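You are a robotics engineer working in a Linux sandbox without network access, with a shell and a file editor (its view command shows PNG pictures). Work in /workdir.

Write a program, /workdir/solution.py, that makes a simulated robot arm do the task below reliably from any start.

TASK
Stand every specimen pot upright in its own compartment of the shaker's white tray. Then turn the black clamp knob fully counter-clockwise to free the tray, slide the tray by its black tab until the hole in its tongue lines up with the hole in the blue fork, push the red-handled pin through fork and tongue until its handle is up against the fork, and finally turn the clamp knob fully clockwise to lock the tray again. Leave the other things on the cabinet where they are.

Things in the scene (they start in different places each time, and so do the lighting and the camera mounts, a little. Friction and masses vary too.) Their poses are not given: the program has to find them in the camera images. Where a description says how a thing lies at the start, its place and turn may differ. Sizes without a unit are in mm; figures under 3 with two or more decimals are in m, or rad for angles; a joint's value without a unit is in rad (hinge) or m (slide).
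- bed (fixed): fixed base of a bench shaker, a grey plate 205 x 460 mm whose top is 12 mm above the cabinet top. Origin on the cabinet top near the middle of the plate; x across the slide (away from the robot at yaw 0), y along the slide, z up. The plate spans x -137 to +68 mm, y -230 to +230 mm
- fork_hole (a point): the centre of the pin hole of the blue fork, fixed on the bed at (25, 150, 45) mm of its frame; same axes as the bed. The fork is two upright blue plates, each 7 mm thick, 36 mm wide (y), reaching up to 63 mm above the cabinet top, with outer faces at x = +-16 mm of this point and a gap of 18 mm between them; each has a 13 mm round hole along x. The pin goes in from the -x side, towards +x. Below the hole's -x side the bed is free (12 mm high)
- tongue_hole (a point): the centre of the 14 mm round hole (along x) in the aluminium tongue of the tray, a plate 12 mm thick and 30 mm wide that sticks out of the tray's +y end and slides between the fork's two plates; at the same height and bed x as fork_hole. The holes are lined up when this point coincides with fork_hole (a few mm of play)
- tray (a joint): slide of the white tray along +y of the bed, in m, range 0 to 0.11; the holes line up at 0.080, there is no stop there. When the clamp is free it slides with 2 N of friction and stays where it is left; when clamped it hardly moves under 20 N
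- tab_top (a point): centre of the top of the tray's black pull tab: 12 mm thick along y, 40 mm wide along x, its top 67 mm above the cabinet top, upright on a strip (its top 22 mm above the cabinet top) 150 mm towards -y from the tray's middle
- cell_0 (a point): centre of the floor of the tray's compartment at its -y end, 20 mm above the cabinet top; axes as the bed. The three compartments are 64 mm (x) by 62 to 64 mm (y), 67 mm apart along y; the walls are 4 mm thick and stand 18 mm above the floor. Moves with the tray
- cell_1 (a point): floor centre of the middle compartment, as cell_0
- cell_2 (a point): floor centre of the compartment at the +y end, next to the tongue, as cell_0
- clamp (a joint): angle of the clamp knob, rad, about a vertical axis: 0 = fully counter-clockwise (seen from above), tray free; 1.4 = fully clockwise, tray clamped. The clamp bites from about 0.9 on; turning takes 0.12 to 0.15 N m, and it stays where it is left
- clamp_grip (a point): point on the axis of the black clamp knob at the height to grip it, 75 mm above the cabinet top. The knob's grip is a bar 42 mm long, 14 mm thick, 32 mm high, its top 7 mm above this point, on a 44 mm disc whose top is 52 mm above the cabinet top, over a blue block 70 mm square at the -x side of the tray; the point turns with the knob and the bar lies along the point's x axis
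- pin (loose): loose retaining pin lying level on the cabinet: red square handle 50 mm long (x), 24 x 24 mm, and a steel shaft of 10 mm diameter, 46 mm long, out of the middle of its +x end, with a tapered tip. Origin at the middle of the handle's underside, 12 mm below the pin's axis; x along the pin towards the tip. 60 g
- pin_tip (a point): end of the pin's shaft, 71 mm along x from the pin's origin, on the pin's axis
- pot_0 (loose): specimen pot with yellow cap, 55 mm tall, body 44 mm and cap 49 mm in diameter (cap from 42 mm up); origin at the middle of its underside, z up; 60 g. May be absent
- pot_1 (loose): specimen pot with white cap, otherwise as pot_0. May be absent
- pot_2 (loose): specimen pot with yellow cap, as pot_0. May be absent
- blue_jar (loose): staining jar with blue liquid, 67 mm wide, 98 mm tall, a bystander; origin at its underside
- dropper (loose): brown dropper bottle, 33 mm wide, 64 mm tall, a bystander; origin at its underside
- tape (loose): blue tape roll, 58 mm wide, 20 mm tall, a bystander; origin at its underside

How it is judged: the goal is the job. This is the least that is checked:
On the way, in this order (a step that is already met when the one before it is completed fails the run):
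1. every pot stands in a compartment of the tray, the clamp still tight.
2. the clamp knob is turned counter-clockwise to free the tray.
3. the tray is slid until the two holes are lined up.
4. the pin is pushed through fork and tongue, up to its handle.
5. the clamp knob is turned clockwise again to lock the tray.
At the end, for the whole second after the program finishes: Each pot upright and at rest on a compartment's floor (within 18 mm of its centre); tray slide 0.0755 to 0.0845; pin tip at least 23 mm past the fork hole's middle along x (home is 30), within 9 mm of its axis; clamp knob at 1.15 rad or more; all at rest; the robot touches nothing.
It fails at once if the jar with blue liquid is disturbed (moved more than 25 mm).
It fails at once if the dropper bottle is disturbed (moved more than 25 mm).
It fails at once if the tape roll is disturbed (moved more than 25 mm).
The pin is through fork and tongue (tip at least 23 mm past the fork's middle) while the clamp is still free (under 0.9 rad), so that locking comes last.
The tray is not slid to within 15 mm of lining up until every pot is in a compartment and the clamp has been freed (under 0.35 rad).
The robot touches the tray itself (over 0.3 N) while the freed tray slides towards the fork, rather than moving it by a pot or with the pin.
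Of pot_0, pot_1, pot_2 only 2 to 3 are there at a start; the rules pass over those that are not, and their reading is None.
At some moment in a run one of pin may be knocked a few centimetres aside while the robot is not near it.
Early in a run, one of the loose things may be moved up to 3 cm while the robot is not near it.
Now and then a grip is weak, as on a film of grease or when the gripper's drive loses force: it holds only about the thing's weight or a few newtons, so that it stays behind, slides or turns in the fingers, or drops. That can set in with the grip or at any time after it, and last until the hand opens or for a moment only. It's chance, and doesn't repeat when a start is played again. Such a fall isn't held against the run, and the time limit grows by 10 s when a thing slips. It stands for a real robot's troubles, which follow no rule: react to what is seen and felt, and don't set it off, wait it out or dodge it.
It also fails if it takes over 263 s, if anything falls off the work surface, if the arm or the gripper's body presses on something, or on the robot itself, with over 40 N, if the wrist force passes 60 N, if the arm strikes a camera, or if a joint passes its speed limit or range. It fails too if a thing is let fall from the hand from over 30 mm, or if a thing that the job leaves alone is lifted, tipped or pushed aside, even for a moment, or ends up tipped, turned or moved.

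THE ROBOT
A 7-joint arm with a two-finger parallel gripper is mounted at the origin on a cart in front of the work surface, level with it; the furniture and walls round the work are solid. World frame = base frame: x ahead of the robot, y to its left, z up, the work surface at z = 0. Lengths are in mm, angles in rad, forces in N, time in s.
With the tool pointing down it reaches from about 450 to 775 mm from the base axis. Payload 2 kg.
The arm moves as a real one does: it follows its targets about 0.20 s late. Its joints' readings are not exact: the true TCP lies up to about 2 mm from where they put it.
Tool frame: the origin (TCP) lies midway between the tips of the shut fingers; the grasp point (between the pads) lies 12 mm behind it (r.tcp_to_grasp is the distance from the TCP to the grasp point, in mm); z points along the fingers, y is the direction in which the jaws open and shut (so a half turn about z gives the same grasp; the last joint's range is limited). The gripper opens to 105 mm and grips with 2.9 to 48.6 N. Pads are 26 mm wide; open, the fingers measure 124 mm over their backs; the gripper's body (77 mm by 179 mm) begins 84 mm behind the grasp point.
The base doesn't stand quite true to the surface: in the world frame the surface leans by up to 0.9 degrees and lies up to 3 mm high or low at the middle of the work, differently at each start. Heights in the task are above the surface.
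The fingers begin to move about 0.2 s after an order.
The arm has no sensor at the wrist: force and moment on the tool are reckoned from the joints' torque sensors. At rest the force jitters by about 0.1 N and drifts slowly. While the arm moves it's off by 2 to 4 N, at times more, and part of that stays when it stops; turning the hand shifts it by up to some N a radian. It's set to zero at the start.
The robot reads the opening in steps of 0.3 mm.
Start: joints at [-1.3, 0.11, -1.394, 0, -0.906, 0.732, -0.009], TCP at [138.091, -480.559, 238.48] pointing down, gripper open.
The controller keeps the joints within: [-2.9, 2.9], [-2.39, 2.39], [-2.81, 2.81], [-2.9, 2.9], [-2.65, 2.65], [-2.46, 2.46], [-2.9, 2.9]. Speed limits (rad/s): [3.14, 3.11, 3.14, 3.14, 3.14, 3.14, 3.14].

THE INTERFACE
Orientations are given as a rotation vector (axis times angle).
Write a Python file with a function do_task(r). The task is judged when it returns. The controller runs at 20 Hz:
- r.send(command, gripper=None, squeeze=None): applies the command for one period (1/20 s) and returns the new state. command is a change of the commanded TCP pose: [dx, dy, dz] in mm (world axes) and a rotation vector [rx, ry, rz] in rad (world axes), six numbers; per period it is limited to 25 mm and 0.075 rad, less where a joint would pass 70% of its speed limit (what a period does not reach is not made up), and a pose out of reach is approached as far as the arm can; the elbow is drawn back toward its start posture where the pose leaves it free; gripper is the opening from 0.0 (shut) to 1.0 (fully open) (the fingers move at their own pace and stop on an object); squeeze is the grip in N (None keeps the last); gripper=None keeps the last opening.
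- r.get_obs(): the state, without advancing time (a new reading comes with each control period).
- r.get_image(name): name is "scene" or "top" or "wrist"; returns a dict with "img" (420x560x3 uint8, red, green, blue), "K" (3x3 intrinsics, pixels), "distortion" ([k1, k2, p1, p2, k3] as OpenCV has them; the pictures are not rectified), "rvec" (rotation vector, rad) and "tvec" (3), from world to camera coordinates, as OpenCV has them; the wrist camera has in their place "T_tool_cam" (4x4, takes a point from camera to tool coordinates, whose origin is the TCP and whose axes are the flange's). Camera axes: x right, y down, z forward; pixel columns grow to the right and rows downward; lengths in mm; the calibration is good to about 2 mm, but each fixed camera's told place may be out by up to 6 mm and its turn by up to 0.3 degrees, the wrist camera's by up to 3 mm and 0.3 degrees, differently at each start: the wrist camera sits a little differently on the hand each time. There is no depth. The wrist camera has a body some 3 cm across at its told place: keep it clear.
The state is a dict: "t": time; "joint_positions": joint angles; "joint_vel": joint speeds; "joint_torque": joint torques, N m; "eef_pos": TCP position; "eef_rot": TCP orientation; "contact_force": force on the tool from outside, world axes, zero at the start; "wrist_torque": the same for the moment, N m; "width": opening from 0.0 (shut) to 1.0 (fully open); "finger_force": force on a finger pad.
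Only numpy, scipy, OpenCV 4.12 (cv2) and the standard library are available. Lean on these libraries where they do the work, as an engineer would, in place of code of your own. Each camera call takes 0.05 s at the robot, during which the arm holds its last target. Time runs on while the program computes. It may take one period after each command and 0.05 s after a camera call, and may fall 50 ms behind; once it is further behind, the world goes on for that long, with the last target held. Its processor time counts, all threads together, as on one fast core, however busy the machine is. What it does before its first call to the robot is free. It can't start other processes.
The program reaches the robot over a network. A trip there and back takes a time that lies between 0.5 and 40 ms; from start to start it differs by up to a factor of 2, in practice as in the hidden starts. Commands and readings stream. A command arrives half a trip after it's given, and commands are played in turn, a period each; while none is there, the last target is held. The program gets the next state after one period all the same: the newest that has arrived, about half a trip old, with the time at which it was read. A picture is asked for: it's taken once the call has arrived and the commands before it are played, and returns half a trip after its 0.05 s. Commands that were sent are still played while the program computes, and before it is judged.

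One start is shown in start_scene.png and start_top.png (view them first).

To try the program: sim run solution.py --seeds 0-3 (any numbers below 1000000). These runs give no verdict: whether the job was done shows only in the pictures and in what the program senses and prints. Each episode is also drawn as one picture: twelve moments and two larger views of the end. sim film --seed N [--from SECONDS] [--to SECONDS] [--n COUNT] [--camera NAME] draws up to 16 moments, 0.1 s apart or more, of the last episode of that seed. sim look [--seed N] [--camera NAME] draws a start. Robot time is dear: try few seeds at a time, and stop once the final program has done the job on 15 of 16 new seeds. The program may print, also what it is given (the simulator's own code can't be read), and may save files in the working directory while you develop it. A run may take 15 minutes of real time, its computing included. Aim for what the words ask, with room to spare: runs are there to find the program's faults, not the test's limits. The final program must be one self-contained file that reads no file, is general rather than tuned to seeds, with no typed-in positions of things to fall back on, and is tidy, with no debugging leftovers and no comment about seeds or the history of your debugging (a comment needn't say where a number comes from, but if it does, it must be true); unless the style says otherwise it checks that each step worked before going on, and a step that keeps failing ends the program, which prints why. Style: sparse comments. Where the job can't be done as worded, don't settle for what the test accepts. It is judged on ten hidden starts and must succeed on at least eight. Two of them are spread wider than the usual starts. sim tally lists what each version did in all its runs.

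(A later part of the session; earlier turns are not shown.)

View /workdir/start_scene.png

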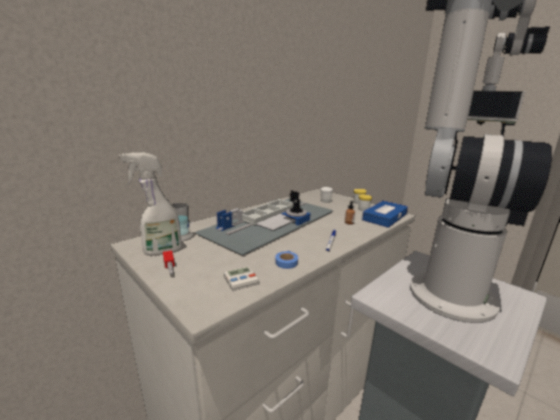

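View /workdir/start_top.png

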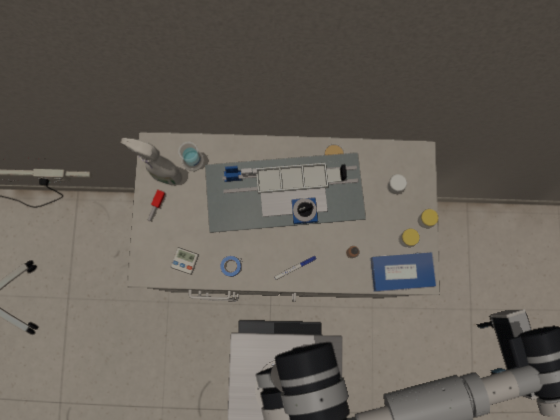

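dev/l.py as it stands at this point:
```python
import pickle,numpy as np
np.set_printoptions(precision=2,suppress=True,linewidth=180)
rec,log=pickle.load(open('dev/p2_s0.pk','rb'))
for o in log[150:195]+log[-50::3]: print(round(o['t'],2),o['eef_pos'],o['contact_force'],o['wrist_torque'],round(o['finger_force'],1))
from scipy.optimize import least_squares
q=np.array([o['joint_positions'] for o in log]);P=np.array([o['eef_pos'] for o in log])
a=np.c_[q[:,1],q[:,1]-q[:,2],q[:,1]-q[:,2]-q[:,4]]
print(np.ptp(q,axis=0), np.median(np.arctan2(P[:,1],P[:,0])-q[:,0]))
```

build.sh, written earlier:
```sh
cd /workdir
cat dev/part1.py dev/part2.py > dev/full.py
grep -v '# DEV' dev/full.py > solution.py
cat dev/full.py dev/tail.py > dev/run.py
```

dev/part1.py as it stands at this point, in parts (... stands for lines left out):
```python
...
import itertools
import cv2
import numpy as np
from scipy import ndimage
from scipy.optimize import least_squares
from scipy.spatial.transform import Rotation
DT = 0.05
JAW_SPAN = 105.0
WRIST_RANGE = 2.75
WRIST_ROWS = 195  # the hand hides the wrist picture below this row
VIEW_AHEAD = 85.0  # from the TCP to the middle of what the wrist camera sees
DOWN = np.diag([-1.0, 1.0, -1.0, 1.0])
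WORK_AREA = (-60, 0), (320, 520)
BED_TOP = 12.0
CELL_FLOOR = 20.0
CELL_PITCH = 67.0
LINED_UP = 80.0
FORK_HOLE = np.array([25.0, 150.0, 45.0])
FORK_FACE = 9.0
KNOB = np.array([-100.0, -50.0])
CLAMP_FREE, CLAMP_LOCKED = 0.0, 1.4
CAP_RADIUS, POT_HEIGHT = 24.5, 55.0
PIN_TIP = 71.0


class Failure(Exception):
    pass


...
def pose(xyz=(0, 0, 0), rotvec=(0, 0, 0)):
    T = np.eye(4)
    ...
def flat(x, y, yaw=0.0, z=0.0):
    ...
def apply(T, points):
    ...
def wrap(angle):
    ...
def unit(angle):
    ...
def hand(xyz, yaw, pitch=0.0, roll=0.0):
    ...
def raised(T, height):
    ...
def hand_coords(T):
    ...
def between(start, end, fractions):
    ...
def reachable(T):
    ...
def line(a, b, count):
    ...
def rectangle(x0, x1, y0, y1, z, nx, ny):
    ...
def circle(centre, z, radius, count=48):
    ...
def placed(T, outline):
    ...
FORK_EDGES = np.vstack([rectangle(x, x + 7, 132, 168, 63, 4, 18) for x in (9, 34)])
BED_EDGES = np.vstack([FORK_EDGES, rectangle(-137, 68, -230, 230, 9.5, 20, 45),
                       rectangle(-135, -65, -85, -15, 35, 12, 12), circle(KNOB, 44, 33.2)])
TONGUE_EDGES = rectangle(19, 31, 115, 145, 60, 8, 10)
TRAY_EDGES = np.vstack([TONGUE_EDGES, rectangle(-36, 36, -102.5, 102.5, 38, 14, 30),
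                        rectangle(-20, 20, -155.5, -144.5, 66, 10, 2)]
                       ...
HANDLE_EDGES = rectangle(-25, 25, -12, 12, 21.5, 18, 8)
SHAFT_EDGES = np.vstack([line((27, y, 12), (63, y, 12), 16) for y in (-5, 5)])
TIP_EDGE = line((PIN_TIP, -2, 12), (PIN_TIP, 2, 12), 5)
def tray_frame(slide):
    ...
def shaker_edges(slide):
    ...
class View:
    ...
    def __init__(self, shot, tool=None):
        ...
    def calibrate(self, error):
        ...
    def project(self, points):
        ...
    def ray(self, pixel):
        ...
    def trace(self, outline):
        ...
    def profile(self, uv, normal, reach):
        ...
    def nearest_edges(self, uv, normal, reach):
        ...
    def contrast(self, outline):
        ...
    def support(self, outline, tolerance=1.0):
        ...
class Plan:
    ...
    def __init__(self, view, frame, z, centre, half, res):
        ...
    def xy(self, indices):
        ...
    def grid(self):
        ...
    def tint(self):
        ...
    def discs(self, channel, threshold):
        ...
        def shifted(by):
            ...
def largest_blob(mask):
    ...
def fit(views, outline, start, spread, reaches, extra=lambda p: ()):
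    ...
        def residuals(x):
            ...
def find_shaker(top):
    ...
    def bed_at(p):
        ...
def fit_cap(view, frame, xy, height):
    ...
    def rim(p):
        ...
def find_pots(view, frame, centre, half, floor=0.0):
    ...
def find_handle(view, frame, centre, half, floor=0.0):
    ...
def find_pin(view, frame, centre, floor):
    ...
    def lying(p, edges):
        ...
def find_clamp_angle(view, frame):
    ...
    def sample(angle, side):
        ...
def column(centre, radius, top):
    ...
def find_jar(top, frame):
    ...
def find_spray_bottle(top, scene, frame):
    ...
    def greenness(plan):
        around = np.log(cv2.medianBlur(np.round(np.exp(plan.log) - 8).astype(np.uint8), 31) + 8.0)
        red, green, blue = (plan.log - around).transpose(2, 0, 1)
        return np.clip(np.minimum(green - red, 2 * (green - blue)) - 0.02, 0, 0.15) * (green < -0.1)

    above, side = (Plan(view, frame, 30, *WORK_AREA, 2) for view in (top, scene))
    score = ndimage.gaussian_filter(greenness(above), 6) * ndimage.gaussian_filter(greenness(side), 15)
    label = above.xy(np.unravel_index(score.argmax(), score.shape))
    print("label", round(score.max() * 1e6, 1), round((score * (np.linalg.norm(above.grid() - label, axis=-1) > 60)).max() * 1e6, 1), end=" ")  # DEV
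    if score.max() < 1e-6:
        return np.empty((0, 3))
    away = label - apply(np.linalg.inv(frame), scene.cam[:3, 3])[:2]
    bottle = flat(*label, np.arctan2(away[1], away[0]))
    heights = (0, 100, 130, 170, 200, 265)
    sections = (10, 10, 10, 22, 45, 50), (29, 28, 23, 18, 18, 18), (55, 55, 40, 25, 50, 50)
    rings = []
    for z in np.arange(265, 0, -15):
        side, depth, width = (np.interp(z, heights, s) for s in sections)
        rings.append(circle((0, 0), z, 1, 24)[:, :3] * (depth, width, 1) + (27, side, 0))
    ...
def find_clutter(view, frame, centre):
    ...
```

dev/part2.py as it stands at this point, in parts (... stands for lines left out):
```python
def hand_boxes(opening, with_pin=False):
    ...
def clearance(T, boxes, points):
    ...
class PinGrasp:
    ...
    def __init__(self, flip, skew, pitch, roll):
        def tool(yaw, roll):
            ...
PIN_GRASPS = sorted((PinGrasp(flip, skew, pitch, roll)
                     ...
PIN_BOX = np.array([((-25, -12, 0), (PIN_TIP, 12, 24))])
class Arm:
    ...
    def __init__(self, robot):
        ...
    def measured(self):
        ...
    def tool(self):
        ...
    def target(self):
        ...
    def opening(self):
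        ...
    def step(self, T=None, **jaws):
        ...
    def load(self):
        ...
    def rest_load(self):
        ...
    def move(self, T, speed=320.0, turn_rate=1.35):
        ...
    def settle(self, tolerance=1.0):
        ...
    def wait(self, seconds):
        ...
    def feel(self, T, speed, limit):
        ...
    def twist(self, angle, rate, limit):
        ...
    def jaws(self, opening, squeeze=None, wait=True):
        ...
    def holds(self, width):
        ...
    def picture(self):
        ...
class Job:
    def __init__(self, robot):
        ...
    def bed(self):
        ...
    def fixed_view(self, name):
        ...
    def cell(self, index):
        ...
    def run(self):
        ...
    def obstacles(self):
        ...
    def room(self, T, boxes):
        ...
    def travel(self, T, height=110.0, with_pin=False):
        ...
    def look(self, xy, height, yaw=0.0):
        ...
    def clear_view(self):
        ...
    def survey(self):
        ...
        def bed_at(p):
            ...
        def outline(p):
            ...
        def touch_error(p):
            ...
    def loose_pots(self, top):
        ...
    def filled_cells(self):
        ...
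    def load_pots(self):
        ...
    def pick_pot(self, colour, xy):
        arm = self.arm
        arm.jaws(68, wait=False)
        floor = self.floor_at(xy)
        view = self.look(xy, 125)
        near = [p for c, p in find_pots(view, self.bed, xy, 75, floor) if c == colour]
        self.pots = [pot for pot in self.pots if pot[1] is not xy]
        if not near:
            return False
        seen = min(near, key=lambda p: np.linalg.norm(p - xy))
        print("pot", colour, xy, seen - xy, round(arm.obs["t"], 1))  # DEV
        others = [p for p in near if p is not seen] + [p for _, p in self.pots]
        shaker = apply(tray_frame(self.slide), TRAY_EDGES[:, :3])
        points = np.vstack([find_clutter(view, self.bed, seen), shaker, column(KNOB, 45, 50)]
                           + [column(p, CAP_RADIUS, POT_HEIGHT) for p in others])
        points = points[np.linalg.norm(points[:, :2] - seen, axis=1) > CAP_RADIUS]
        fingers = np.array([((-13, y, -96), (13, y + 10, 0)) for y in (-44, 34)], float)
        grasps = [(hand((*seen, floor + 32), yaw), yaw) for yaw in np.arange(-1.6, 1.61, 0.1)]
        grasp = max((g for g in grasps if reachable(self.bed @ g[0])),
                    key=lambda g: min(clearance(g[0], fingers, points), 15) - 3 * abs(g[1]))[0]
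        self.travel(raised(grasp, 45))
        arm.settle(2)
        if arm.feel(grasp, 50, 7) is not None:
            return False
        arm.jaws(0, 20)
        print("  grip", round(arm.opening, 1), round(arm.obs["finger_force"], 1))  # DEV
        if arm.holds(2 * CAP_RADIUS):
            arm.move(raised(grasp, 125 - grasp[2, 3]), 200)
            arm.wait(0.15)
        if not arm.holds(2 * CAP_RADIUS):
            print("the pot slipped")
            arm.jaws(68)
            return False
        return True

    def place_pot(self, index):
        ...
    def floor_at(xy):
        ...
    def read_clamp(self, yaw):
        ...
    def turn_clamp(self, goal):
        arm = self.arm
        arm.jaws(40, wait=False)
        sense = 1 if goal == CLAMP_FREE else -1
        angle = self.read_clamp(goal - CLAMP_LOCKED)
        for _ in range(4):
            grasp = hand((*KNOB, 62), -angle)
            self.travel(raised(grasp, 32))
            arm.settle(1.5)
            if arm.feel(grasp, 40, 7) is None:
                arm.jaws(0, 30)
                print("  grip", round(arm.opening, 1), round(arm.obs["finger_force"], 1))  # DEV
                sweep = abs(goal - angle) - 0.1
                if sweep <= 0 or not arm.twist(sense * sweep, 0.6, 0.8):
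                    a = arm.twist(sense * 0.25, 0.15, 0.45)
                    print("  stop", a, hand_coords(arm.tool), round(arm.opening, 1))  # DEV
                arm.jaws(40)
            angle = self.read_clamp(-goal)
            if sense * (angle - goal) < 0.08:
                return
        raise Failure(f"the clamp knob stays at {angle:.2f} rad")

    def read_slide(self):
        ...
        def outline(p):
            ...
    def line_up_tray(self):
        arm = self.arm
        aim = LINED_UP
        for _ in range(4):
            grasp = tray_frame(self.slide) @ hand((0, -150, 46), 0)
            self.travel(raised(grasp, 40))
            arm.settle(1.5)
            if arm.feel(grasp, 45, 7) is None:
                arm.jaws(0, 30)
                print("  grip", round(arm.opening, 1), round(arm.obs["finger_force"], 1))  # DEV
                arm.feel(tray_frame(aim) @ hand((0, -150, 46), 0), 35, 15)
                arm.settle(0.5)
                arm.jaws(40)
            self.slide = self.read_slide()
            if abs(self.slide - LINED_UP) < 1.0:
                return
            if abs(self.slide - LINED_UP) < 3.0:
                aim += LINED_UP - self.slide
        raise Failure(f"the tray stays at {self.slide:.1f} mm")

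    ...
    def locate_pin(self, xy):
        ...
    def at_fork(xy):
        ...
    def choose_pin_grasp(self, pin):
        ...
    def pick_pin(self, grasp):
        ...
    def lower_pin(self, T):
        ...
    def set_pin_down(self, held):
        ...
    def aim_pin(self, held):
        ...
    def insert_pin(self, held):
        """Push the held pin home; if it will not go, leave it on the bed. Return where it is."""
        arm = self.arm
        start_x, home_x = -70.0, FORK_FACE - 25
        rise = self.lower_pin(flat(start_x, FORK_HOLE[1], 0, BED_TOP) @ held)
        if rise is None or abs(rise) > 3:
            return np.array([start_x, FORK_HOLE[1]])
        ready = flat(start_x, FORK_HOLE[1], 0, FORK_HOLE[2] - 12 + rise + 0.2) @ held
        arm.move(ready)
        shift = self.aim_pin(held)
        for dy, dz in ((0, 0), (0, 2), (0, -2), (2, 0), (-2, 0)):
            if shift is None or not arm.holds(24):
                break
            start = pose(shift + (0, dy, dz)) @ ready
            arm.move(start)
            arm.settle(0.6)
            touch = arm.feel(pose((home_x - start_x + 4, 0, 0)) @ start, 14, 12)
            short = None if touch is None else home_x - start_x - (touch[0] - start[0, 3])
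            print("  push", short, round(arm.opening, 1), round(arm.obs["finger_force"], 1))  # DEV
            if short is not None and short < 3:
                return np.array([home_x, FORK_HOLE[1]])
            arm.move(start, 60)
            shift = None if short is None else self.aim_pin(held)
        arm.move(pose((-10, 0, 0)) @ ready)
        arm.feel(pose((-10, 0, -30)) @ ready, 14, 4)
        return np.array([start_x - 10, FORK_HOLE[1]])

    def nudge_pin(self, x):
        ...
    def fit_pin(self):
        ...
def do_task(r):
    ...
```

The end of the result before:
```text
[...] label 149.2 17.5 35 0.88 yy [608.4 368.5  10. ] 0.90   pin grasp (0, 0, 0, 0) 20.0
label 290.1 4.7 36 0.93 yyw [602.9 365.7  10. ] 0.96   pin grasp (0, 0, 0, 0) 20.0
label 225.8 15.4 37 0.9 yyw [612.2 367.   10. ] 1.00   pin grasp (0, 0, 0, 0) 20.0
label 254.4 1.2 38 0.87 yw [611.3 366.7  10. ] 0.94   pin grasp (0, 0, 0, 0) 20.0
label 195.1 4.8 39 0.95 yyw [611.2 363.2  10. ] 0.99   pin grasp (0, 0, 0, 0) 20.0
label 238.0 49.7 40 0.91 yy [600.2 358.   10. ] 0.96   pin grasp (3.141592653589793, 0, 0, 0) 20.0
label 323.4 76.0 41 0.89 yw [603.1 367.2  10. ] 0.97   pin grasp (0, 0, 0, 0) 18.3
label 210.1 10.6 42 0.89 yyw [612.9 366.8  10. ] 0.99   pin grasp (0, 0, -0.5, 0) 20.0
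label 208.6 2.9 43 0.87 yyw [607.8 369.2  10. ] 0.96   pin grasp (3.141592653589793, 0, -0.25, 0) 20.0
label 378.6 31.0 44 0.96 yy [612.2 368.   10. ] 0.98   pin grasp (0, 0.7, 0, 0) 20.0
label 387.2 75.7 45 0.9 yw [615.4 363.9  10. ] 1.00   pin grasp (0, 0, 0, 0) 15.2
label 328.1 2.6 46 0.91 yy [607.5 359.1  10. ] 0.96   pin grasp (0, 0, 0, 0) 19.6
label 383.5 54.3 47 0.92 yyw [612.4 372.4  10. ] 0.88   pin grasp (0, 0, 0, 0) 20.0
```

```bash
cd /workdir; sed -i 's/+ (27, side, 0)/+ (24, side, 0)/' dev/part1.py; sh dev/build.sh; time sim run dev/run.py --seeds 0
```

```text
seed 0: ran (112.72 s, 1.38 s of it while the program computed)
  peaks (forces smoothed over 0.04 s; joint_speed as a share of its limit): {'wrist_N': 28.9, 'joint_speed': 0.47}
  printed:
    label 290.8 56.9 survey [0.1  0.34 2.51] [0.49 0.6  0.31] 40.76568561637369 [-1.7  -0.99  1.05] [-0.03  0.18 -0.03 -0.07 -0.02] [0.78 0.95 0.86 0.96 0.86]
    pot yellow [ 124.37 -198.24] [0.47 0.08] 19.7
      grip 47.9 20.0
      place [ 0.08  0.06 -0.79] 47.9 20.0
    pot yellow [ -62.99 -345.64] [-0.22  0.29] 33.1
      grip 47.3 20.0
      place [0.09 0.22 0.92] 47.3 20.0
    pot white [  50.45 -395.21] [-0.36 -0.18] 46.3
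      grip 47.6 20.0
      place [ 0.08  0.21 -0.08] 47.6 20.0
    cell 0 [0.16 1.42] 24.3 0.94
    cell 1 [-0.81  0.7 ] 24.6 0.92
    cell 2 [-1.89 -0.12] 24.1 0.94
    clamp 1.35 62.0
      grip 13.9 29.9
      stop True [-98.96 -49.99  62.64   0.02  -0.    -0.  ] 14.2
    clamp 0.026 71.5
      grip 11.9 30.0
    slide [-0.05  0.11 45.85] 81.2
      grip 11.9 30.0
    slide [-0.04  0.11 52.3 ] 91.2
      grip 11.9 30.0
    slide [-0.    0.05 59.38] 101.3
      grip 11.9 30.0
    slide [-0.05  0.1  66.64] 111.3
    Stopped: the tray stays at 66.6 mm.
    dev/logs/51336.pk
seed 0 drawn, picture: /workdir/pics/film_52_0.png
1 run

real	2m11.723s
user	0m0.045s
sys	0m0.003s
```

```bash
cd /workdir; cat > dev/l.py <<'E'
import pickle,sys,numpy as np
np.set_printoptions(precision=2,suppress=True,linewidth=180)
rec,log=pickle.load(open(sys.argv[1],'rb'))
k=int(sys.argv[4]) if len(sys.argv)>4 else 1
for o in log[::k]:
    if float(sys.argv[2])<o['t']<float(sys.argv[3]): print(round(o['t'],2),o['cmd'][[0,1,2,5]],o['eef_pos'],o['contact_force'],o['wrist_torque'],round(o['finger_force'],1),round(o['width']*105,1))
E
python3 dev/l.py dev/logs/51336.pk 64.5 71 2;  python3 dev/l.py dev/logs/51336.pk 75 79
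```

View /workdir/pics/film_52_0.png

```text
64.55 [0. 0. 0. 0.] [462.51 -38.1   67.  ] [0.45 0.43 0.42] [ 0.08 -0.07 -0.01] 0.0 40.0
64.65 [0. 0. 0. 0.] [462.69 -38.1   66.17] [0.28 0.17 0.03] [ 0.02 -0.06 -0.01] 0.0 40.0
64.75 [0. 0. 0. 0.] [462.87 -38.13  66.01] [ 0.45  0.47 -0.16] [ 0.07 -0.09 -0.03] 0.0 40.0
64.85 [0. 0. 0. 0.] [462.92 -38.13  65.93] [ 0.26  0.35 -0.14] [ 0.07 -0.06 -0.02] 0.0 40.0
64.95 [0. 0. 0. 0.] [462.89 -38.15  65.85] [ 0.25  0.45 -0.1 ] [ 0.07 -0.05 -0.03] 0.0 30.6
65.05 [0. 0. 0. 0.] [462.93 -38.15  65.79] [-0.23  0.18 -0.26] [ 0.06 -0.35 -0.09] 6.3 14.2
65.15 [0. 0. 0. 0.] [463.03 -38.15  65.79] [-0.56 -0.12  0.33] [-0.01  0.03  0.08] 29.9 13.9
65.25 [0. 0. 0. 0.] [463.03 -38.15  65.8 ] [-0.52 -0.14  0.3 ] [-0.01  0.04  0.08] 29.9 13.9
65.35 [0. 0. 0. 0.] [463.03 -38.15  65.79] [-0.55 -0.09  0.36] [-0.01  0.03  0.08] 29.9 13.9
65.45 [0.   0.   0.   0.03] [463.04 -38.15  65.79] [-0.43 -0.31  0.13] [-0.06  0.02 -0.11] 29.9 13.9
65.55 [0.   0.   0.   0.03] [463.06 -38.15  65.8 ] [-0.61  0.06  0.27] [-0.    0.04 -0.14] 29.9 13.9
65.65 [0.   0.   0.   0.03] [463.08 -38.14  65.79] [0.33 0.05 0.14] [ 0.01 -0.12 -0.14] 29.9 13.9
65.75 [0.   0.   0.   0.03] [463.15 -38.16  65.81] [-1.56 -0.84 -0.04] [-0.15  0.22 -0.08] 29.9 13.9
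65.85 [0.   0.   0.   0.03] [463.18 -38.14  65.79] [ 0.2  -0.12 -0.65] [-0.01 -0.14 -0.09] 29.9 13.9
65.95 [0.   0.   0.   0.03] [463.23 -38.14  65.78] [-0.26  1.04  1.26] [ 0.21 -0.09 -0.15] 29.9 13.9
66.05 [0.   0.   0.   0.03] [463.29 -38.14  65.78] [-0.43  1.43  1.82] [ 0.3  -0.05 -0.14] 29.9 13.9
66.15 [0.   0.   0.   0.03] [463.34 -38.14  65.79] [-0.59  1.98  1.72] [ 0.42 -0.02 -0.14] 29.9 13.9
66.25 [0.   0.   0.   0.03] [463.38 -38.11  65.78] [-1.02  2.06  2.29] [ 0.45  0.07 -0.15] 29.9 13.9
66.35 [0.   0.   0.   0.03] [463.44 -38.1   65.79] [-0.92  3.99  2.73] [ 0.8  0.1 -0.2] 29.9 13.9
66.45 [0.   0.   0.   0.03] [463.46 -38.07  65.78] [-0.44  5.    1.56] [ 1.02 -0.06 -0.22] 29.9 13.9
66.55 [0.   0.   0.   0.03] [463.52 -38.05  65.78] [-2.29  4.19  0.6 ] [ 0.92  0.24 -0.17] 29.9 13.9
66.65 [0.   0.   0.   0.03] [463.55 -38.04  65.79] [-1.48  5.    0.85] [ 1.08  0.1  -0.19] 29.9 13.9
66.75 [0.   0.   0.   0.03] [463.57 -38.02  65.79] [-2.31  6.88  0.92] [ 1.46  0.26 -0.25] 29.9 13.9
66.85 [0.   0.   0.   0.03] [463.62 -38.    65.79] [-1.93  6.29 -0.09] [ 1.41  0.14 -0.19] 29.9 13.9
66.95 [0.   0.   0.   0.03] [463.64 -37.99  65.76] [-2.5   8.    2.29] [ 1.77  0.27 -0.25] 29.9 13.9
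67.05 [0.   0.   0.   0.03] [463.69 -37.95  65.76] [-2.28  8.43  3.97] [ 1.89  0.23 -0.23] 29.9 13.9
67.15 [0.   0.   0.   0.03] [463.71 -37.92  65.76] [-1.33 10.03  3.92] [ 2.21  0.05 -0.25] 29.9 13.9
67.25 [0.   0.   0.   0.03] [463.75 -37.87  65.76] [-3.    9.18  5.5 ] [ 1.99  0.4  -0.28] 29.9 13.9
67.35 [0.   0.   0.   0.03] [463.78 -37.84  65.76] [-3.74  8.57  5.08] [ 1.91  0.51 -0.29] 29.9 13.9
67.45 [0.   0.   0.   0.02] [463.8  -37.8   65.77] [-3.41 10.59  4.15] [ 2.32  0.41 -0.34] 29.9 13.9
67.55 [0. 0. 0. 0.] [463.8  -37.75  65.76] [-3.66  7.67  3.75] [ 1.78  0.42 -0.3 ] 29.9 13.9
67.65 [0. 0. 0. 0.] [463.81 -37.71  65.78] [-3.33  8.72  3.42] [ 2.    0.37 -0.32] 29.9 13.9
67.75 [0. 0. 0. 0.] [463.83 -37.71  65.77] [-2.71  8.88  3.98] [ 2.02  0.27 -0.29] 29.9 13.9
67.85 [0. 0. 0. 0.] [463.83 -37.71  65.77] [-2.4   9.49  4.37] [ 2.11  0.22 -0.29] 29.9 13.9
67.95 [0.   0.   0.   0.01] [463.81 -37.71  65.77] [-2.69  9.29  4.82] [ 2.07  0.26 -0.29] 29.9 13.9
68.05 [0.   0.   0.   0.01] [463.83 -37.7   65.77] [-3.61  9.92  4.54] [ 2.18  0.43 -0.35] 29.9 13.9
68.15 [0.   0.   0.   0.01] [463.84 -37.67  65.78] [-4.4   8.18  4.48] [ 1.82  0.6  -0.34] 29.9 13.9
68.25 [0.   0.   0.   0.01] [463.84 -37.66  65.77] [-4.28  7.5   4.46] [ 1.73  0.58 -0.32] 29.9 13.9
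68.35 [0.   0.   0.   0.01] [463.84 -37.67  65.76] [-3.75  8.31  3.76] [ 1.89  0.46 -0.3 ] 29.9 13.9
68.45 [0.   0.   0.   0.01] [463.85 -37.66  65.76] [-3.85  8.33  3.87] [ 1.91  0.48 -0.31] 29.9 13.9
68.55 [0.   0.   0.   0.01] [463.86 -37.63  65.77] [-4.77  8.02  4.06] [ 1.87  0.64 -0.34] 29.9 13.9
68.65 [0.   0.   0.   0.01] [463.85 -37.62  65.77] [-4.56  7.99  4.35] [ 1.86  0.61 -0.33] 29.9 13.9
68.75 [0.   0.   0.   0.01] [463.86 -37.63  65.77] [-4.66  9.29  3.94] [ 2.09  0.61 -0.48] 29.9 13.9
68.85 [ 0.    0.    0.   -0.03] [463.85 -37.64  65.76] [-5.01  9.5   3.79] [ 2.05  0.68 -0.95] 30.2 14.2
68.95 [0. 0. 0. 0.] [463.87 -37.64  65.7 ] [-6.17  9.45 10.9 ] [ 2.08  0.92 -1.03] 30.3 14.2
69.05 [0. 0. 0. 0.] [463.87 -37.64  65.68] [-6.09  9.64 13.96] [ 2.14  0.93 -0.92] 30.1 14.2
69.15 [0. 0. 0. 0.] [462.75 -37.84  64.49] [-5.73 -1.3  -1.02] [-0.23  0.99 -0.21] 0.0 23.5
69.25 [0. 0. 0. 0.] [461.81 -37.75  63.79] [-6.01 -2.42 -0.6 ] [-0.41  1.01 -0.21] 0.0 37.1
69.35 [0. 0. 0. 0.] [461.97 -37.77  63.78] [-5.99 -1.66 -0.54] [-0.28  1.03 -0.23] 0.0 39.7
69.45 [0. 0. 0. 0.] [462.1  -37.78  63.82] [-6.13 -1.64 -0.9 ] [-0.26  1.04 -0.23] 0.0 40.0
69.55 [ 0.01 -0.01  0.94  0.  ] [462.36 -37.79  64.43] [-5.75 -2.13 -1.51] [-0.31  0.96 -0.21] 0.0 40.0
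69.65 [ 0.04 -0.04  3.94 -0.  ] [462.7  -37.83  65.19] [-5.94 -2.44 -1.75] [-0.37  0.98 -0.21] 0.0 40.0
69.75 [ 0.05 -0.06  5.61 -0.  ] [463.29 -37.89  67.02] [-4.4  -2.02 -1.83] [-0.28  0.8  -0.2 ] 0.0 40.0
69.85 [ 0.06 -0.06  5.94 -0.  ] [461.   -37.63  72.94] [-4.79 -2.25 -1.14] [-0.37  0.77 -0.14] 0.0 40.0
69.95 [ 0.05 -0.05  4.94 -0.  ] [462.31 -37.75  83.98] [-7.46 -1.28 -1.37] [-0.18  1.26 -0.3 ] 0.0 40.0
70.05 [ 0.02 -0.03  2.61 -0.  ] [463.56 -37.84  95.79] [-5.43 -1.88 -1.18] [-0.28  0.93 -0.2 ] 0.0 40.0
70.15 [-1.07  0.14  0.08 -0.  ] [464.1  -37.87 105.32] [-5.26 -1.72 -0.85] [-0.25  0.89 -0.2 ] 0.0 40.0
70.25 [-4.67  0.62  0.33 -0.  ] [463.8  -37.83 110.67] [-6.24 -2.87 -0.31] [-0.47  1.09 -0.24] 0.0 40.0
70.35 [-7.06  0.94  0.49 -0.  ] [462.11 -37.66 114.59] [-4.63 -1.98  0.11] [-0.34  0.86 -0.2 ] 0.0 40.0
70.45 [-8.26  1.1   0.58 -0.  ] [453.23 -36.79 116.66] [-4.21 -1.1   0.06] [-0.21  0.75 -0.17] 0.0 40.0
70.55 [-8.26  1.1   0.58 -0.  ] [439.08 -35.36 116.98] [-5.09 -1.48  0.38] [-0.28  0.91 -0.19] 0.0 40.0
70.65 [-7.06  0.94  0.49 -0.  ] [424.04 -33.87 118.33] [-5.13 -2.09 -0.17] [-0.36  0.87 -0.18] 0.0 40.0
70.75 [-4.67  0.62  0.33 -0.  ] [408.78 -32.37 119.78] [-5.55 -1.24  0.34] [-0.24  0.95 -0.21] 0.0 40.0
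70.85 [-1.07  0.14  0.08 -0.  ] [395.3  -31.01 120.88] [-5.79 -1.99 -0.33] [-0.33  0.95 -0.2 ] 0.0 40.0
70.95 [0. 0. 0. 0.] [386.28 -30.12 121.37] [-6.05 -1.99 -1.15] [-0.3   0.97 -0.2 ] 0.0 40.0
75.01 [0. 0. 0. 0.] [ 545.97 -169.23   48.02] [-5.86 -0.82 -0.79] [-0.14  0.98 -0.23] 0.0 40.0
75.06 [0. 0. 0. 0.] [ 546.01 -169.25   47.96] [-5.82 -0.97 -0.94] [-0.14  0.98 -0.23] 0.0 40.0
75.11 [0. 0. 0. 0.] [ 546.06 -169.25   47.93] [-5.78 -0.76 -1.11] [-0.09  0.97 -0.24] 0.0 40.0
75.16 [0. 0. 0. 0.] [ 546.11 -169.27   47.91] [-5.65 -0.79 -1.16] [-0.11  0.95 -0.22] 0.0 40.0
75.21 [0. 0. 0. 0.] [ 546.12 -169.26   47.86] [-5.72 -0.89 -1.03] [-0.1   0.96 -0.23] 0.0 37.1
75.26 [0. 0. 0. 0.] [ 546.12 -169.27   47.81] [-5.78 -0.79 -1.09] [-0.11  0.96 -0.24] 0.0 30.6
75.31 [0. 0. 0. 0.] [ 546.12 -169.27   47.77] [-5.84 -0.9  -1.06] [-0.11  0.97 -0.24] 0.0 22.7
75.36 [0. 0. 0. 0.] [ 546.14 -169.28   47.75] [-5.97 -0.83 -0.98] [-0.11  0.99 -0.24] 0.0 14.2
75.41 [0. 0. 0. 0.] [ 546.15 -169.32   47.74] [-5.66 -1.65  0.16] [-0.11  0.97 -0.48] 30.0 11.9
75.46 [0. 0. 0. 0.] [ 546.14 -169.3    47.73] [-5.54 -1.12 -0.53] [ 0.02  0.9  -0.49] 30.0 11.9
75.51 [0. 0. 0. 0.] [ 546.15 -169.3    47.74] [-5.55 -1.14 -0.42] [-0.    0.91 -0.49] 30.0 11.9
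75.56 [0. 0. 0. 0.] [ 546.14 -169.28   47.73] [-5.58 -1.18 -0.44] [ 0.    0.92 -0.48] 30.0 11.9
75.61 [0. 0. 0. 0.] [ 546.14 -169.31   47.73] [-5.54 -1.22 -0.37] [ 0.01  0.92 -0.49] 30.0 11.9
75.66 [0. 0. 0. 0.] [ 546.13 -169.3    47.73] [-5.54 -1.21 -0.44] [-0.    0.91 -0.48] 30.0 11.9
75.71 [0.23 1.73 0.01 0.  ] [ 546.14 -169.3    47.73] [-6.36 -0.97  0.07] [ 0.06  1.1  -0.48] 30.0 11.9
75.76 [0.23 1.73 0.01 0.  ] [ 546.16 -169.3    47.73] [-6.36 -0.93  0.12] [ 0.05  1.1  -0.48] 30.0 11.9
75.81 [0.23 1.73 0.01 0.  ] [ 546.16 -169.32   47.74] [-6.36 -0.97  0.08] [ 0.06  1.09 -0.47] 30.0 11.9
75.86 [0.23 1.73 0.01 0.  ] [ 546.16 -169.31   47.72] [-6.33 -0.93  1.93] [ 0.08  1.11 -0.34] 30.0 11.9
75.91 [0.23 1.73 0.01 0.  ] [ 546.15 -169.3    47.66] [-7.69 -2.61  7.34] [-0.18  1.4  -0.21] 30.0 11.9
75.96 [0.23 1.73 0.01 0.  ] [ 546.19 -168.96   47.65] [-8.82 -3.27  9.63] [-0.21  1.58 -0.18] 30.0 11.9
76.01 [0.23 1.73 0.01 0.  ] [ 546.38 -167.77   47.62] [-10.95  -3.16  15.23] [-0.2   2.01 -0.15] 30.0 11.9
76.06 [0.23 1.73 0.01 0.  ] [ 546.58 -166.28   47.57] [-13.94  -4.04  21.22] [-0.34  2.58 -0.13] 30.1 11.9
76.11 [0.23 1.73 0.01 0.  ] [ 546.81 -164.65   47.55] [-14.18  -2.95  24.63] [-0.14  2.6  -0.15] 30.1 11.9
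76.16 [ -1.53 -11.46  -0.1   -0.  ] [ 547.04 -163.     47.58] [-14.22  -2.53  23.3 ] [-0.06  2.54 -0.15] 30.1 11.9
76.21 [0. 0. 0. 0.] [ 547.17 -161.85   47.59] [-13.33  -2.1   23.16] [-0.05  2.39 -0.19] 30.0 11.9
76.26 [0. 0. 0. 0.] [ 547.17 -161.84   47.59] [-13.07  -0.87  23.33] [ 0.31  2.31 -0.2 ] 30.0 11.9
76.31 [0. 0. 0. 0.] [ 547.18 -161.84   47.58] [-12.97  -1.04  23.19] [ 0.25  2.3  -0.37] 30.0 11.9
76.36 [0. 0. 0. 0.] [ 547.14 -162.05   47.58] [-11.74   0.7   22.61] [ 0.56  2.06 -0.48] 30.1 11.9
76.41 [0. 0. 0. 0.] [ 547.07 -162.46   47.58] [-10.8    0.45  22.21] [ 0.49  1.89 -0.53] 30.1 11.9
76.46 [0. 0. 0. 0.] [ 547.01 -162.89   47.6 ] [-9.72  0.63 21.19] [ 0.53  1.66 -0.57] 30.1 11.9
76.51 [0. 0. 0. 0.] [ 546.97 -163.22   47.6 ] [-8.91  0.28 20.54] [ 0.45  1.5  -0.58] 30.1 11.9
76.56 [0. 0. 0. 0.] [ 546.93 -163.41   47.59] [-8.42  0.21 20.12] [ 0.44  1.41 -0.59] 30.1 11.9
76.61 [0. 0. 0. 0.] [ 546.91 -163.52   47.59] [-8.21  0.37 19.92] [ 0.46  1.36 -0.61] 30.1 11.9
76.66 [0. 0. 0. 0.] [ 546.89 -163.56   47.57] [-7.98  0.53 19.74] [ 0.49  1.33 -0.61] 30.1 11.9
76.71 [0. 0. 0. 0.] [ 546.92 -163.64   47.62] [-8.11  0.42 19.81] [ 0.49  1.35 -0.62] 30.1 11.9
76.76 [0. 0. 0. 0.] [ 546.9  -163.62   47.6 ] [-8.07  0.34 19.67] [ 0.46  1.33 -0.62] 30.1 11.9
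76.81 [0. 0. 0. 0.] [ 546.91 -163.65   47.61] [-8.1   0.4  19.68] [ 0.47  1.33 -0.64] 30.1 11.9
76.86 [0. 0. 0. 0.] [ 546.91 -163.66   47.61] [-8.08  0.44 19.7 ] [ 0.48  1.34 -0.63] 30.1 11.9
76.91 [0. 0. 0. 0.] [ 546.9  -163.68   47.6 ] [-8.13  0.38 19.59] [ 0.46  1.34 -0.62] 30.1 11.9
76.96 [0. 0. 0. 0.] [ 546.89 -163.67   47.59] [-8.05  0.42 19.6 ] [ 0.47  1.34 -0.64] 30.1 11.9
77.01 [0. 0. 0. 0.] [ 546.9  -163.67   47.6 ] [-8.1   0.49 19.62] [ 0.47  1.34 -0.64] 30.1 11.9
77.06 [0. 0. 0. 0.] [ 546.89 -163.66   47.61] [-8.17  0.38 19.68] [ 0.46  1.34 -0.63] 30.1 11.9
77.11 [0. 0. 0. 0.] [ 546.89 -163.66   47.58] [-8.1   0.42 19.67] [ 0.47  1.33 -0.64] 30.1 11.9
77.16 [0. 0. 0. 0.] [ 546.91 -163.66   47.6 ] [-8.08  0.37 19.58] [ 0.46  1.34 -0.63] 30.1 11.9
77.21 [0. 0. 0. 0.] [ 546.9  -163.66   47.59] [-8.07  0.41 19.57] [ 0.46  1.33 -0.65] 30.1 11.9
77.26 [0. 0. 0. 0.] [ 546.89 -163.67   47.59] [-8.07  0.36 19.6 ] [ 0.46  1.33 -0.64] 30.1 11.9
77.31 [0. 0. 0. 0.] [ 546.89 -163.67   47.59] [-8.11  0.4  19.57] [ 0.47  1.34 -0.64] 30.1 11.9
77.36 [0. 0. 0. 0.] [ 546.89 -163.66   47.58] [-8.84  0.43 20.07] [ 0.49  1.52 -0.63] 30.1 11.9
77.41 [0. 0. 0. 0.] [ 546.91 -163.67   47.59] [-8.9   0.49 20.07] [ 0.48  1.51 -0.65] 30.1 11.9
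77.46 [0. 0. 0. 0.] [ 546.89 -163.67   47.58] [-8.88  0.48 20.04] [ 0.49  1.52 -0.63] 30.1 11.9
77.51 [0. 0. 0. 0.] [ 546.9  -163.67   47.59] [-8.93  0.4  20.07] [ 0.48  1.51 -0.63] 30.1 11.9
77.56 [0. 0. 0. 0.] [ 546.89 -163.68   47.59] [-8.89  0.44 20.12] [ 0.48  1.51 -0.62] 30.1 11.9
77.61 [0. 0. 0. 0.] [ 546.9  -163.68   47.59] [-8.97  0.45 20.1 ] [ 0.48  1.52 -0.63] 30.1 11.9
77.66 [0. 0. 0. 0.] [ 546.9  -163.67   47.57] [-8.95  0.52 20.01] [ 0.49  1.52 -0.63] 30.1 11.9
77.71 [0. 0. 0. 0.] [ 546.89 -163.67   47.58] [-8.96  0.51 19.97] [ 0.49  1.52 -0.64] 30.1 11.9
77.76 [0. 0. 0. 0.] [ 546.91 -163.66   47.59] [-8.97  0.42 20.04] [ 0.48  1.51 -0.63] 30.1 11.9
77.81 [0. 0. 0. 0.] [ 546.9  -163.69   47.6 ] [-8.92  0.43 20.06] [ 0.48  1.51 -0.63] 30.1 11.9
77.86 [0. 0. 0. 0.] [ 546.91 -163.67   47.61] [-8.97  0.5  20.05] [ 0.47  1.52 -0.63] 30.1 11.9
77.91 [0. 0. 0. 0.] [ 547.2  -163.84   47.  ] [-6.11 -2.07 -2.34] [-0.3   1.   -0.21] 0.0 14.7
77.96 [0. 0. 0. 0.] [ 547.51 -163.92   46.97] [-6.12 -1.6  -1.21] [-0.27  1.   -0.21] 0.0 21.3
78.01 [0. 0. 0. 0.] [ 547.53 -164.1    47.06] [-5.6  -1.6  -0.49] [-0.27  0.96 -0.21] 0.0 29.2
78.06 [0. 0. 0. 0.] [ 547.46 -164.41   47.08] [-6.24 -1.98 -0.62] [-0.32  1.07 -0.24] 0.0 36.0
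78.11 [0. 0. 0. 0.] [ 547.36 -164.73   47.09] [-6.16 -1.83 -0.56] [-0.29  1.04 -0.24] 0.0 38.6
78.16 [0. 0. 0. 0.] [ 547.25 -165.03   47.05] [-5.99 -1.06 -0.57] [-0.16  1.03 -0.24] 0.0 39.4
78.21 [0. 0. 0. 0.] [ 547.15 -165.28   47.06] [-6.01 -1.04 -0.37] [-0.16  1.03 -0.23] 0.0 40.0
78.26 [0. 0. 0. 0.] [ 546.94 -165.43   47.03] [-5.71 -1.03 -0.37] [-0.17  0.97 -0.23] 0.0 40.0
78.31 [0. 0. 0. 0.] [ 546.6  -165.44   47.01] [-5.5  -1.37 -0.67] [-0.22  0.92 -0.2 ] 0.0 40.0
78.36 [ 0.01 -0.01  1.08  0.  ] [ 546.41 -165.5    46.98] [-5.58 -0.97 -0.71] [-0.14  0.95 -0.22] 0.0 40.0
78.41 [ 0.03 -0.03  3.    0.  ] [ 546.29 -165.5    46.96] [-5.43 -0.99 -0.71] [-0.16  0.91 -0.22] 0.0 40.0
78.46 [ 0.04 -0.05  4.57 -0.  ] [ 546.06 -165.46   46.94] [-5.7  -1.31 -0.85] [-0.18  0.97 -0.22] 0.0 40.0
78.51 [ 0.05 -0.06  5.8   0.  ] [ 545.54 -165.33   46.86] [-6.   -1.3  -0.73] [-0.21  1.02 -0.23] 0.0 40.0
78.56 [ 0.06 -0.07  6.67 -0.  ] [ 544.22 -164.95   47.04] [-4.72 -1.98 -1.65] [-0.31  0.81 -0.17] 0.0 40.0
78.61 [ 0.07 -0.07  7.19 -0.  ] [ 542.7  -164.51   49.23] [-5.79 -1.79 -1.31] [-0.33  0.95 -0.18] 0.0 40.0
78.66 [ 0.07 -0.07  7.37  0.  ] [ 542.7  -164.56   53.91] [-6.5  -1.24 -1.62] [-0.2   1.06 -0.24] 0.0 40.0
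78.71 [ 0.07 -0.07  7.19 -0.  ] [ 543.73 -164.89   60.49] [-6.3  -1.73 -1.16] [-0.26  1.06 -0.24] 0.0 40.0
78.76 [ 0.06 -0.07  6.67 -0.  ] [ 544.98 -165.34   68.1 ] [-6.13 -1.27 -1.03] [-0.19  1.03 -0.24] 0.0 40.0
78.81 [ 0.05 -0.06  5.8   0.  ] [ 545.96 -165.66   75.93] [-4.69 -2.42 -1.08] [-0.37  0.79 -0.15] 0.0 40.0
78.86 [ 0.04 -0.05  4.57 -0.  ] [ 546.66 -165.91   83.52] [-6.42 -1.45 -1.6 ] [-0.17  1.08 -0.25] 0.0 40.0
78.91 [ 0.03 -0.03  3.    0.  ] [ 547.12 -166.09   90.56] [-5.46 -1.27 -0.74] [-0.2   0.92 -0.21] 0.0 40.0
78.96 [ 0.01 -0.01  1.08  0.  ] [ 547.41 -166.22   96.76] [-6.37 -1.6  -0.17] [-0.26  1.07 -0.24] 0.0 40.0
```

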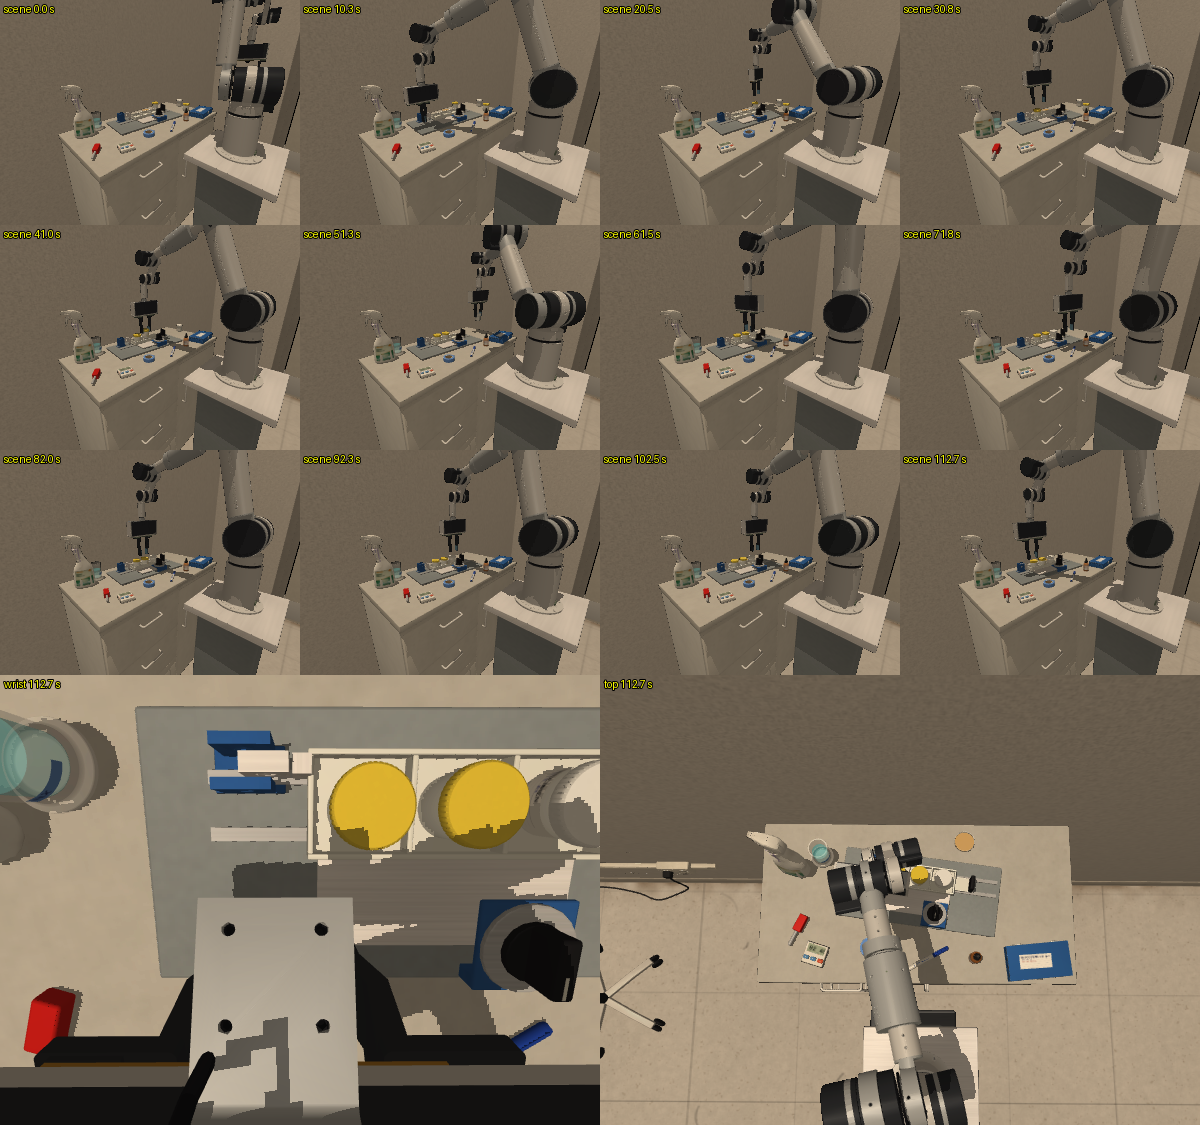

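```bash
cd /workdir; python3 - <<'E'
s=open('dev/part2.py').read()
a=s.index('    def feel('); b=s.index('    def twist')
s=s[:a]+'''    def feel(self, T, speed, limit, give=0.0):
        """Move straight towards T; stop and return the TCP's place if a force over the limit is met.

        With give (mm per N and period), the hand yields to sideways forces on the way.
        """
        way = T[:3, 3] - self.target[:3, 3]
        distance = np.linalg.norm(way)
        way /= distance
        rest, aside = self.rest_load()[0], np.zeros(3)
        fractions = np.minimum(np.arange(1, distance / speed / DT + 7) * speed * DT / distance, 1)
        for waypoint in between(self.commanded, self.frame @ T, fractions):
            self.step(pose(self.frame[:3, :3] @ aside) @ waypoint)
            force = self.load()[0] - rest
            if -force @ way > limit or np.linalg.norm(force) > 28:
                place = self.tool[:3, 3]
                self.step(self.frame @ pose(way * (way @ (place - self.target[:3, 3]))) @ self.target)
                return place
            sideways = force - way * (way @ force)
            aside = np.clip(aside + give * (sideways - np.clip(sideways, -2.5, 2.5)), -4, 4)
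        return None

'''+s[b:]
s=s.replace('''                arm.jaws(0, 30)
                print("  grip", round(arm.opening, 1), round(arm.obs["finger_force"], 1))  # DEV
                arm.feel(tray_frame(aim) @ hand((0, -150, 46), 0), 35, 15)
''','''                arm.jaws(0, 8)
                print("  grip", round(arm.opening, 1), round(arm.obs["finger_force"], 1))  # DEV
                arm.feel(tray_frame(aim) @ hand((0, -150, 46), 0), 25, 15, give=0.015)
''')
s=s.replace("arm.jaws(0, 30)","arm.jaws(0, 20)")
s=s.replace("@ start, 14, 12)","@ start, 12, 12, give=0.015)")
s=s.replace("arm.holds(2 * CAP_RADIUS)","arm.holds(POT_GRIP)")
open('dev/part2.py','w').write(s)
s=open('dev/part1.py').read()
s=s.replace("PIN_TIP = 71.0","POT_GRIP = 48.0  # opening of the jaws on a cap\nPIN_TIP = 71.0")
open('dev/part1.py','w').write(s)
E
sh dev/build.sh; time sim run dev/run.py --seeds 0-1
```

```text
seed 0: ran (240.05 s, 1.76 s of it while the program computed)
  peaks (forces smoothed over 0.04 s; joint_speed as a share of its limit): {'wrist_N': 17.23, 'joint_speed': 0.47}
  printed:
    label 286.6 55.8 survey [ 0.21 -0.08  2.57] [0.47 0.6  0.24] 40.71653140483603 [-1.64 -1.07  0.9 ] [-0.05  0.17 -0.03 -0.08 -0.03] [0.83 0.94 0.85 0.97 0.87]
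    pot yellow [ 124.37 -198.24] [ 0.34 -0.01] 20.0
      grip 47.9 20.0
      place [ 0.21 -0.23  0.82] 46.5 20.0
    pot yellow [ -62.99 -345.64] [-0.11  0.22] 33.2
      grip 47.6 11.2
    the pot slipped
    cell 0 [2.21 2.73] 24.6 0.33
    cell 1 [5.36 6.26] 24.5 0.33
    cell 2 [-0.78  2.36] 24.5 0.77
    pot yellow [ -65.24 -346.15] [-0.17  0.32] 47.6
      grip 47.3 20.0
      place [ 0.17 -0.03  0.99] 47.3 20.0
    pot white [  50.45 -395.22] [-0.29 -0.49] 60.9
      grip 47.6 20.0
      place [ 0.08  0.33 -0.02] 47.6 20.0
    cell 0 [0.39 1.51] 24.3 0.96
    cell 1 [-0.53  0.25] 24.6 0.94
    cell 2 [-0.67  2.5 ] 24.4 0.77
    clamp 1.348 76.5
      grip 13.9 19.9
      stop True [-99.05 -50.09  62.63   0.03  -0.    -0.  ] 14.5
    clamp 0.022 86.2
      grip 11.9 8.0
    slide [-0.03  0.02 78.76] 97.5
      grip 11.9 8.0
    slide [-0.03  0.04 79.67] 107.5
    pin [-179.02  324.62] [-176.45  324.79    2.83] 0.0 109.6
      pin grasp (0, 0, 0, 0) 20.0
      grip None 23.8 45.0
      lower [ 0.21 -0.65  1.74] 23.8 45.0
      aim [-0.72  0.12  0.  ] [ 0.38 -0.24] 0.88 [-10.68 149.85  47.33]
      push None 23.8 45.0
    pin [-80. 150.] [-81.61 150.06   0.01] 12.0 138.2
      pin grasp (0, 0, 0, 0) 20.0
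      grip None 23.8 45.0
      lower [ 0.25 -0.56  0.7 ] 23.8 45.0
      aim [0.25 0.25 0.  ] [ 0.44 -0.28] 1.0 [ -9.71 150.    46.38]
      push None 23.8 45.0
    pin [-80. 150.] [-79.87 149.47   0.01] 12.0 159.6
      pin grasp (0, 0, 0, 0) 20.0
      grip None 23.8 45.0
      lower [ 0.23 -0.54  0.65] 23.8 45.0
      aim [0.73 0.21 0.  ] [ 0.43 -0.28] 0.92 [ -9.27 150.01  46.26]
      push None 23.8 45.0
    pin [-80. 150.] [-80.08 149.89   0.01] 12.0 182.8
      pin grasp (0, 0, 0, 0) 20.0
      grip None 23.8 45.0
      lower [ 0.35 -0.87  0.66] 23.8 45.0
      aim [0.67 0.27 0.  ] [ 0.41 -0.28] 0.96 [ -9.34 150.1   46.31]
      push None 23.8 45.0
    pin [-80. 150.] [-80.05 149.97   0.01] 12.0 205.8
      pin grasp (0, 0, 0, 0) 20.0
      grip None 23.8 45.0
      lower [ 0.25 -0.61  0.62] 23.8 45.0
      aim [0.25 0.1  0.  ] [ 0.4  -0.29] 1.0 [ -9.53 149.46  46.26]
      push 0.3758150781008709 23.8 45.0
    pin [-16. 150.] [-17.81 150.03  -0.  ] 33.0 225.8
    clamp 0.007 227.8
      grip 13.9 20.0
      stop True [-99.88 -50.16  62.7   -1.45   0.     0.  ] 14.5
    clamp 1.4 238.6
    Done: pots loaded, tray pinned and clamp locked.
    dev/logs/51336.pk
seed 1: ran (218.25 s, 1.39 s of it while the program computed)
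  peaks (forces smoothed over 0.04 s; joint_speed as a share of its limit): {'wrist_N': 18.18, 'joint_speed': 0.47}
  printed:
    label 430.6 81.4 survey [-2.54 -0.06 -0.54] [0.   1.27 0.33] 12.932045693800543 [ 1.28 -0.42  0.66] [ 0.01  0.07 -0.06 -0.06 -0.04] [0.96 0.97 0.85 0.98 0.95]
    pot white [  99.2  -286.91] [-0.09 -2.04] 20.3
      grip 46.8 20.0
      place [ 0.02 -0.27 -0.65] 46.8 20.0
    pot yellow [ -61.71 -348.98] [-1.65 -0.83] 33.9
      grip 47.9 20.0
      place [ 0.28 -0.2   3.09] 46.5 20.0
    cell 0 [-9.8   2.77] 24.8 0.35
    cell 1 [-1.18  1.76] 24.3 0.98
    cell 2 [-0.92  0.15] 24.5 0.92
    clamp 1.352 48.4
      grip 13.9 19.9
      stop True [-99.63 -50.15  62.65   0.03  -0.    -0.  ] 14.2
    clamp 0.01 58.0
      grip 11.9 8.0
    slide [-0.04  0.09 80.07] 69.9
    pin [-121.3   374.54] [-119.41  375.61    0.48] 0.0 72.2
      pin grasp (0, 0, 0, 0) 20.0
      grip None 23.8 45.0
      lower [ 0.09 -0.58  1.19] 23.8 45.0
      aim [ 2.13 -0.17 -0.  ] [ 0.34 -0.22] 1.0 [ -7.86 149.41  46.84]
      push None 23.8 45.0
    pin [-80. 150.] [-79.86 149.55   0.  ] 12.0 96.3
      pin grasp (0, 0, 0, 0) 20.0
      grip None 23.8 45.0
      lower [ 0.14 -0.67  0.71] 23.8 45.0
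      aim [ 2.13 -0.1  -0.  ] [ 0.42 -0.23] 1.0 [ -7.85 149.34  46.3 ]
      push None 23.8 45.0
    pin [-80. 150.] [-79.82 149.57   0.  ] 12.0 118.6
      pin grasp (0, 0, 0, 0) 20.0
      grip None 23.8 45.0
      lower [ 0.13 -0.7   0.7 ] 23.8 45.0
      aim [ 2.13 -0.14 -0.  ] [ 0.4  -0.23] 1.0 [ -7.92 149.69  46.35]
      push None 23.8 45.0
    pin [-80. 150.] [-80.3  150.03  -0.01] 12.0 141.3
      pin grasp (0, 0, 0, 0) 20.0
      grip None 23.8 45.0
      lower [ 0.15 -0.71  0.73] 23.8 45.0
      aim [ 2.13 -0.06  0.  ] [ 0.38 -0.25] 0.96 [ -7.92 149.83  46.43]
      push None 23.8 45.0
    pin [-80. 150.] [-79.85 150.05  -0.  ] 12.0 164.0
      pin grasp (0, 0, 0, 0) 20.0
      grip None 23.8 45.0
      lower [ 0.16 -0.69  0.73] 23.8 45.0
      aim [ 0.29 -0.05 -0.  ] [ 0.38 -0.24] 1.0 [ -9.75 149.74  46.43]
      push None 23.8 45.0
    pin [-80. 150.] [-79.89 150.06  -0.  ] 12.0 185.2
      pin grasp (0, 0, 0, 0) 20.0
      grip None 23.8 45.0
      lower [ 0.13 -0.7   0.7 ] 23.8 45.0
      aim [ 2.13 -0.06 -0.  ] [ 0.33 -0.23] 1.0 [ -7.84 149.32  46.36]
      push None 23.8 45.0
    pin [-80. 150.] [-80.31 150.04  -0.01] 12.0 207.8
      pin grasp (0, 0, 0, 0) 20.0
      grip None 23.8 45.0
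      lower [ 0.37 -0.69 -5.25] 23.8 16.9
    Stopped: the pin could not be pushed home.
    dev/logs/88198.pk
seed 0 drawn, picture: /workdir/pics/film_54_0.png
seed 1 drawn, picture: /workdir/pics/film_54_1.png
2 run

real	4m32.406s
user	0m0.033s
sys	0m0.014s
```

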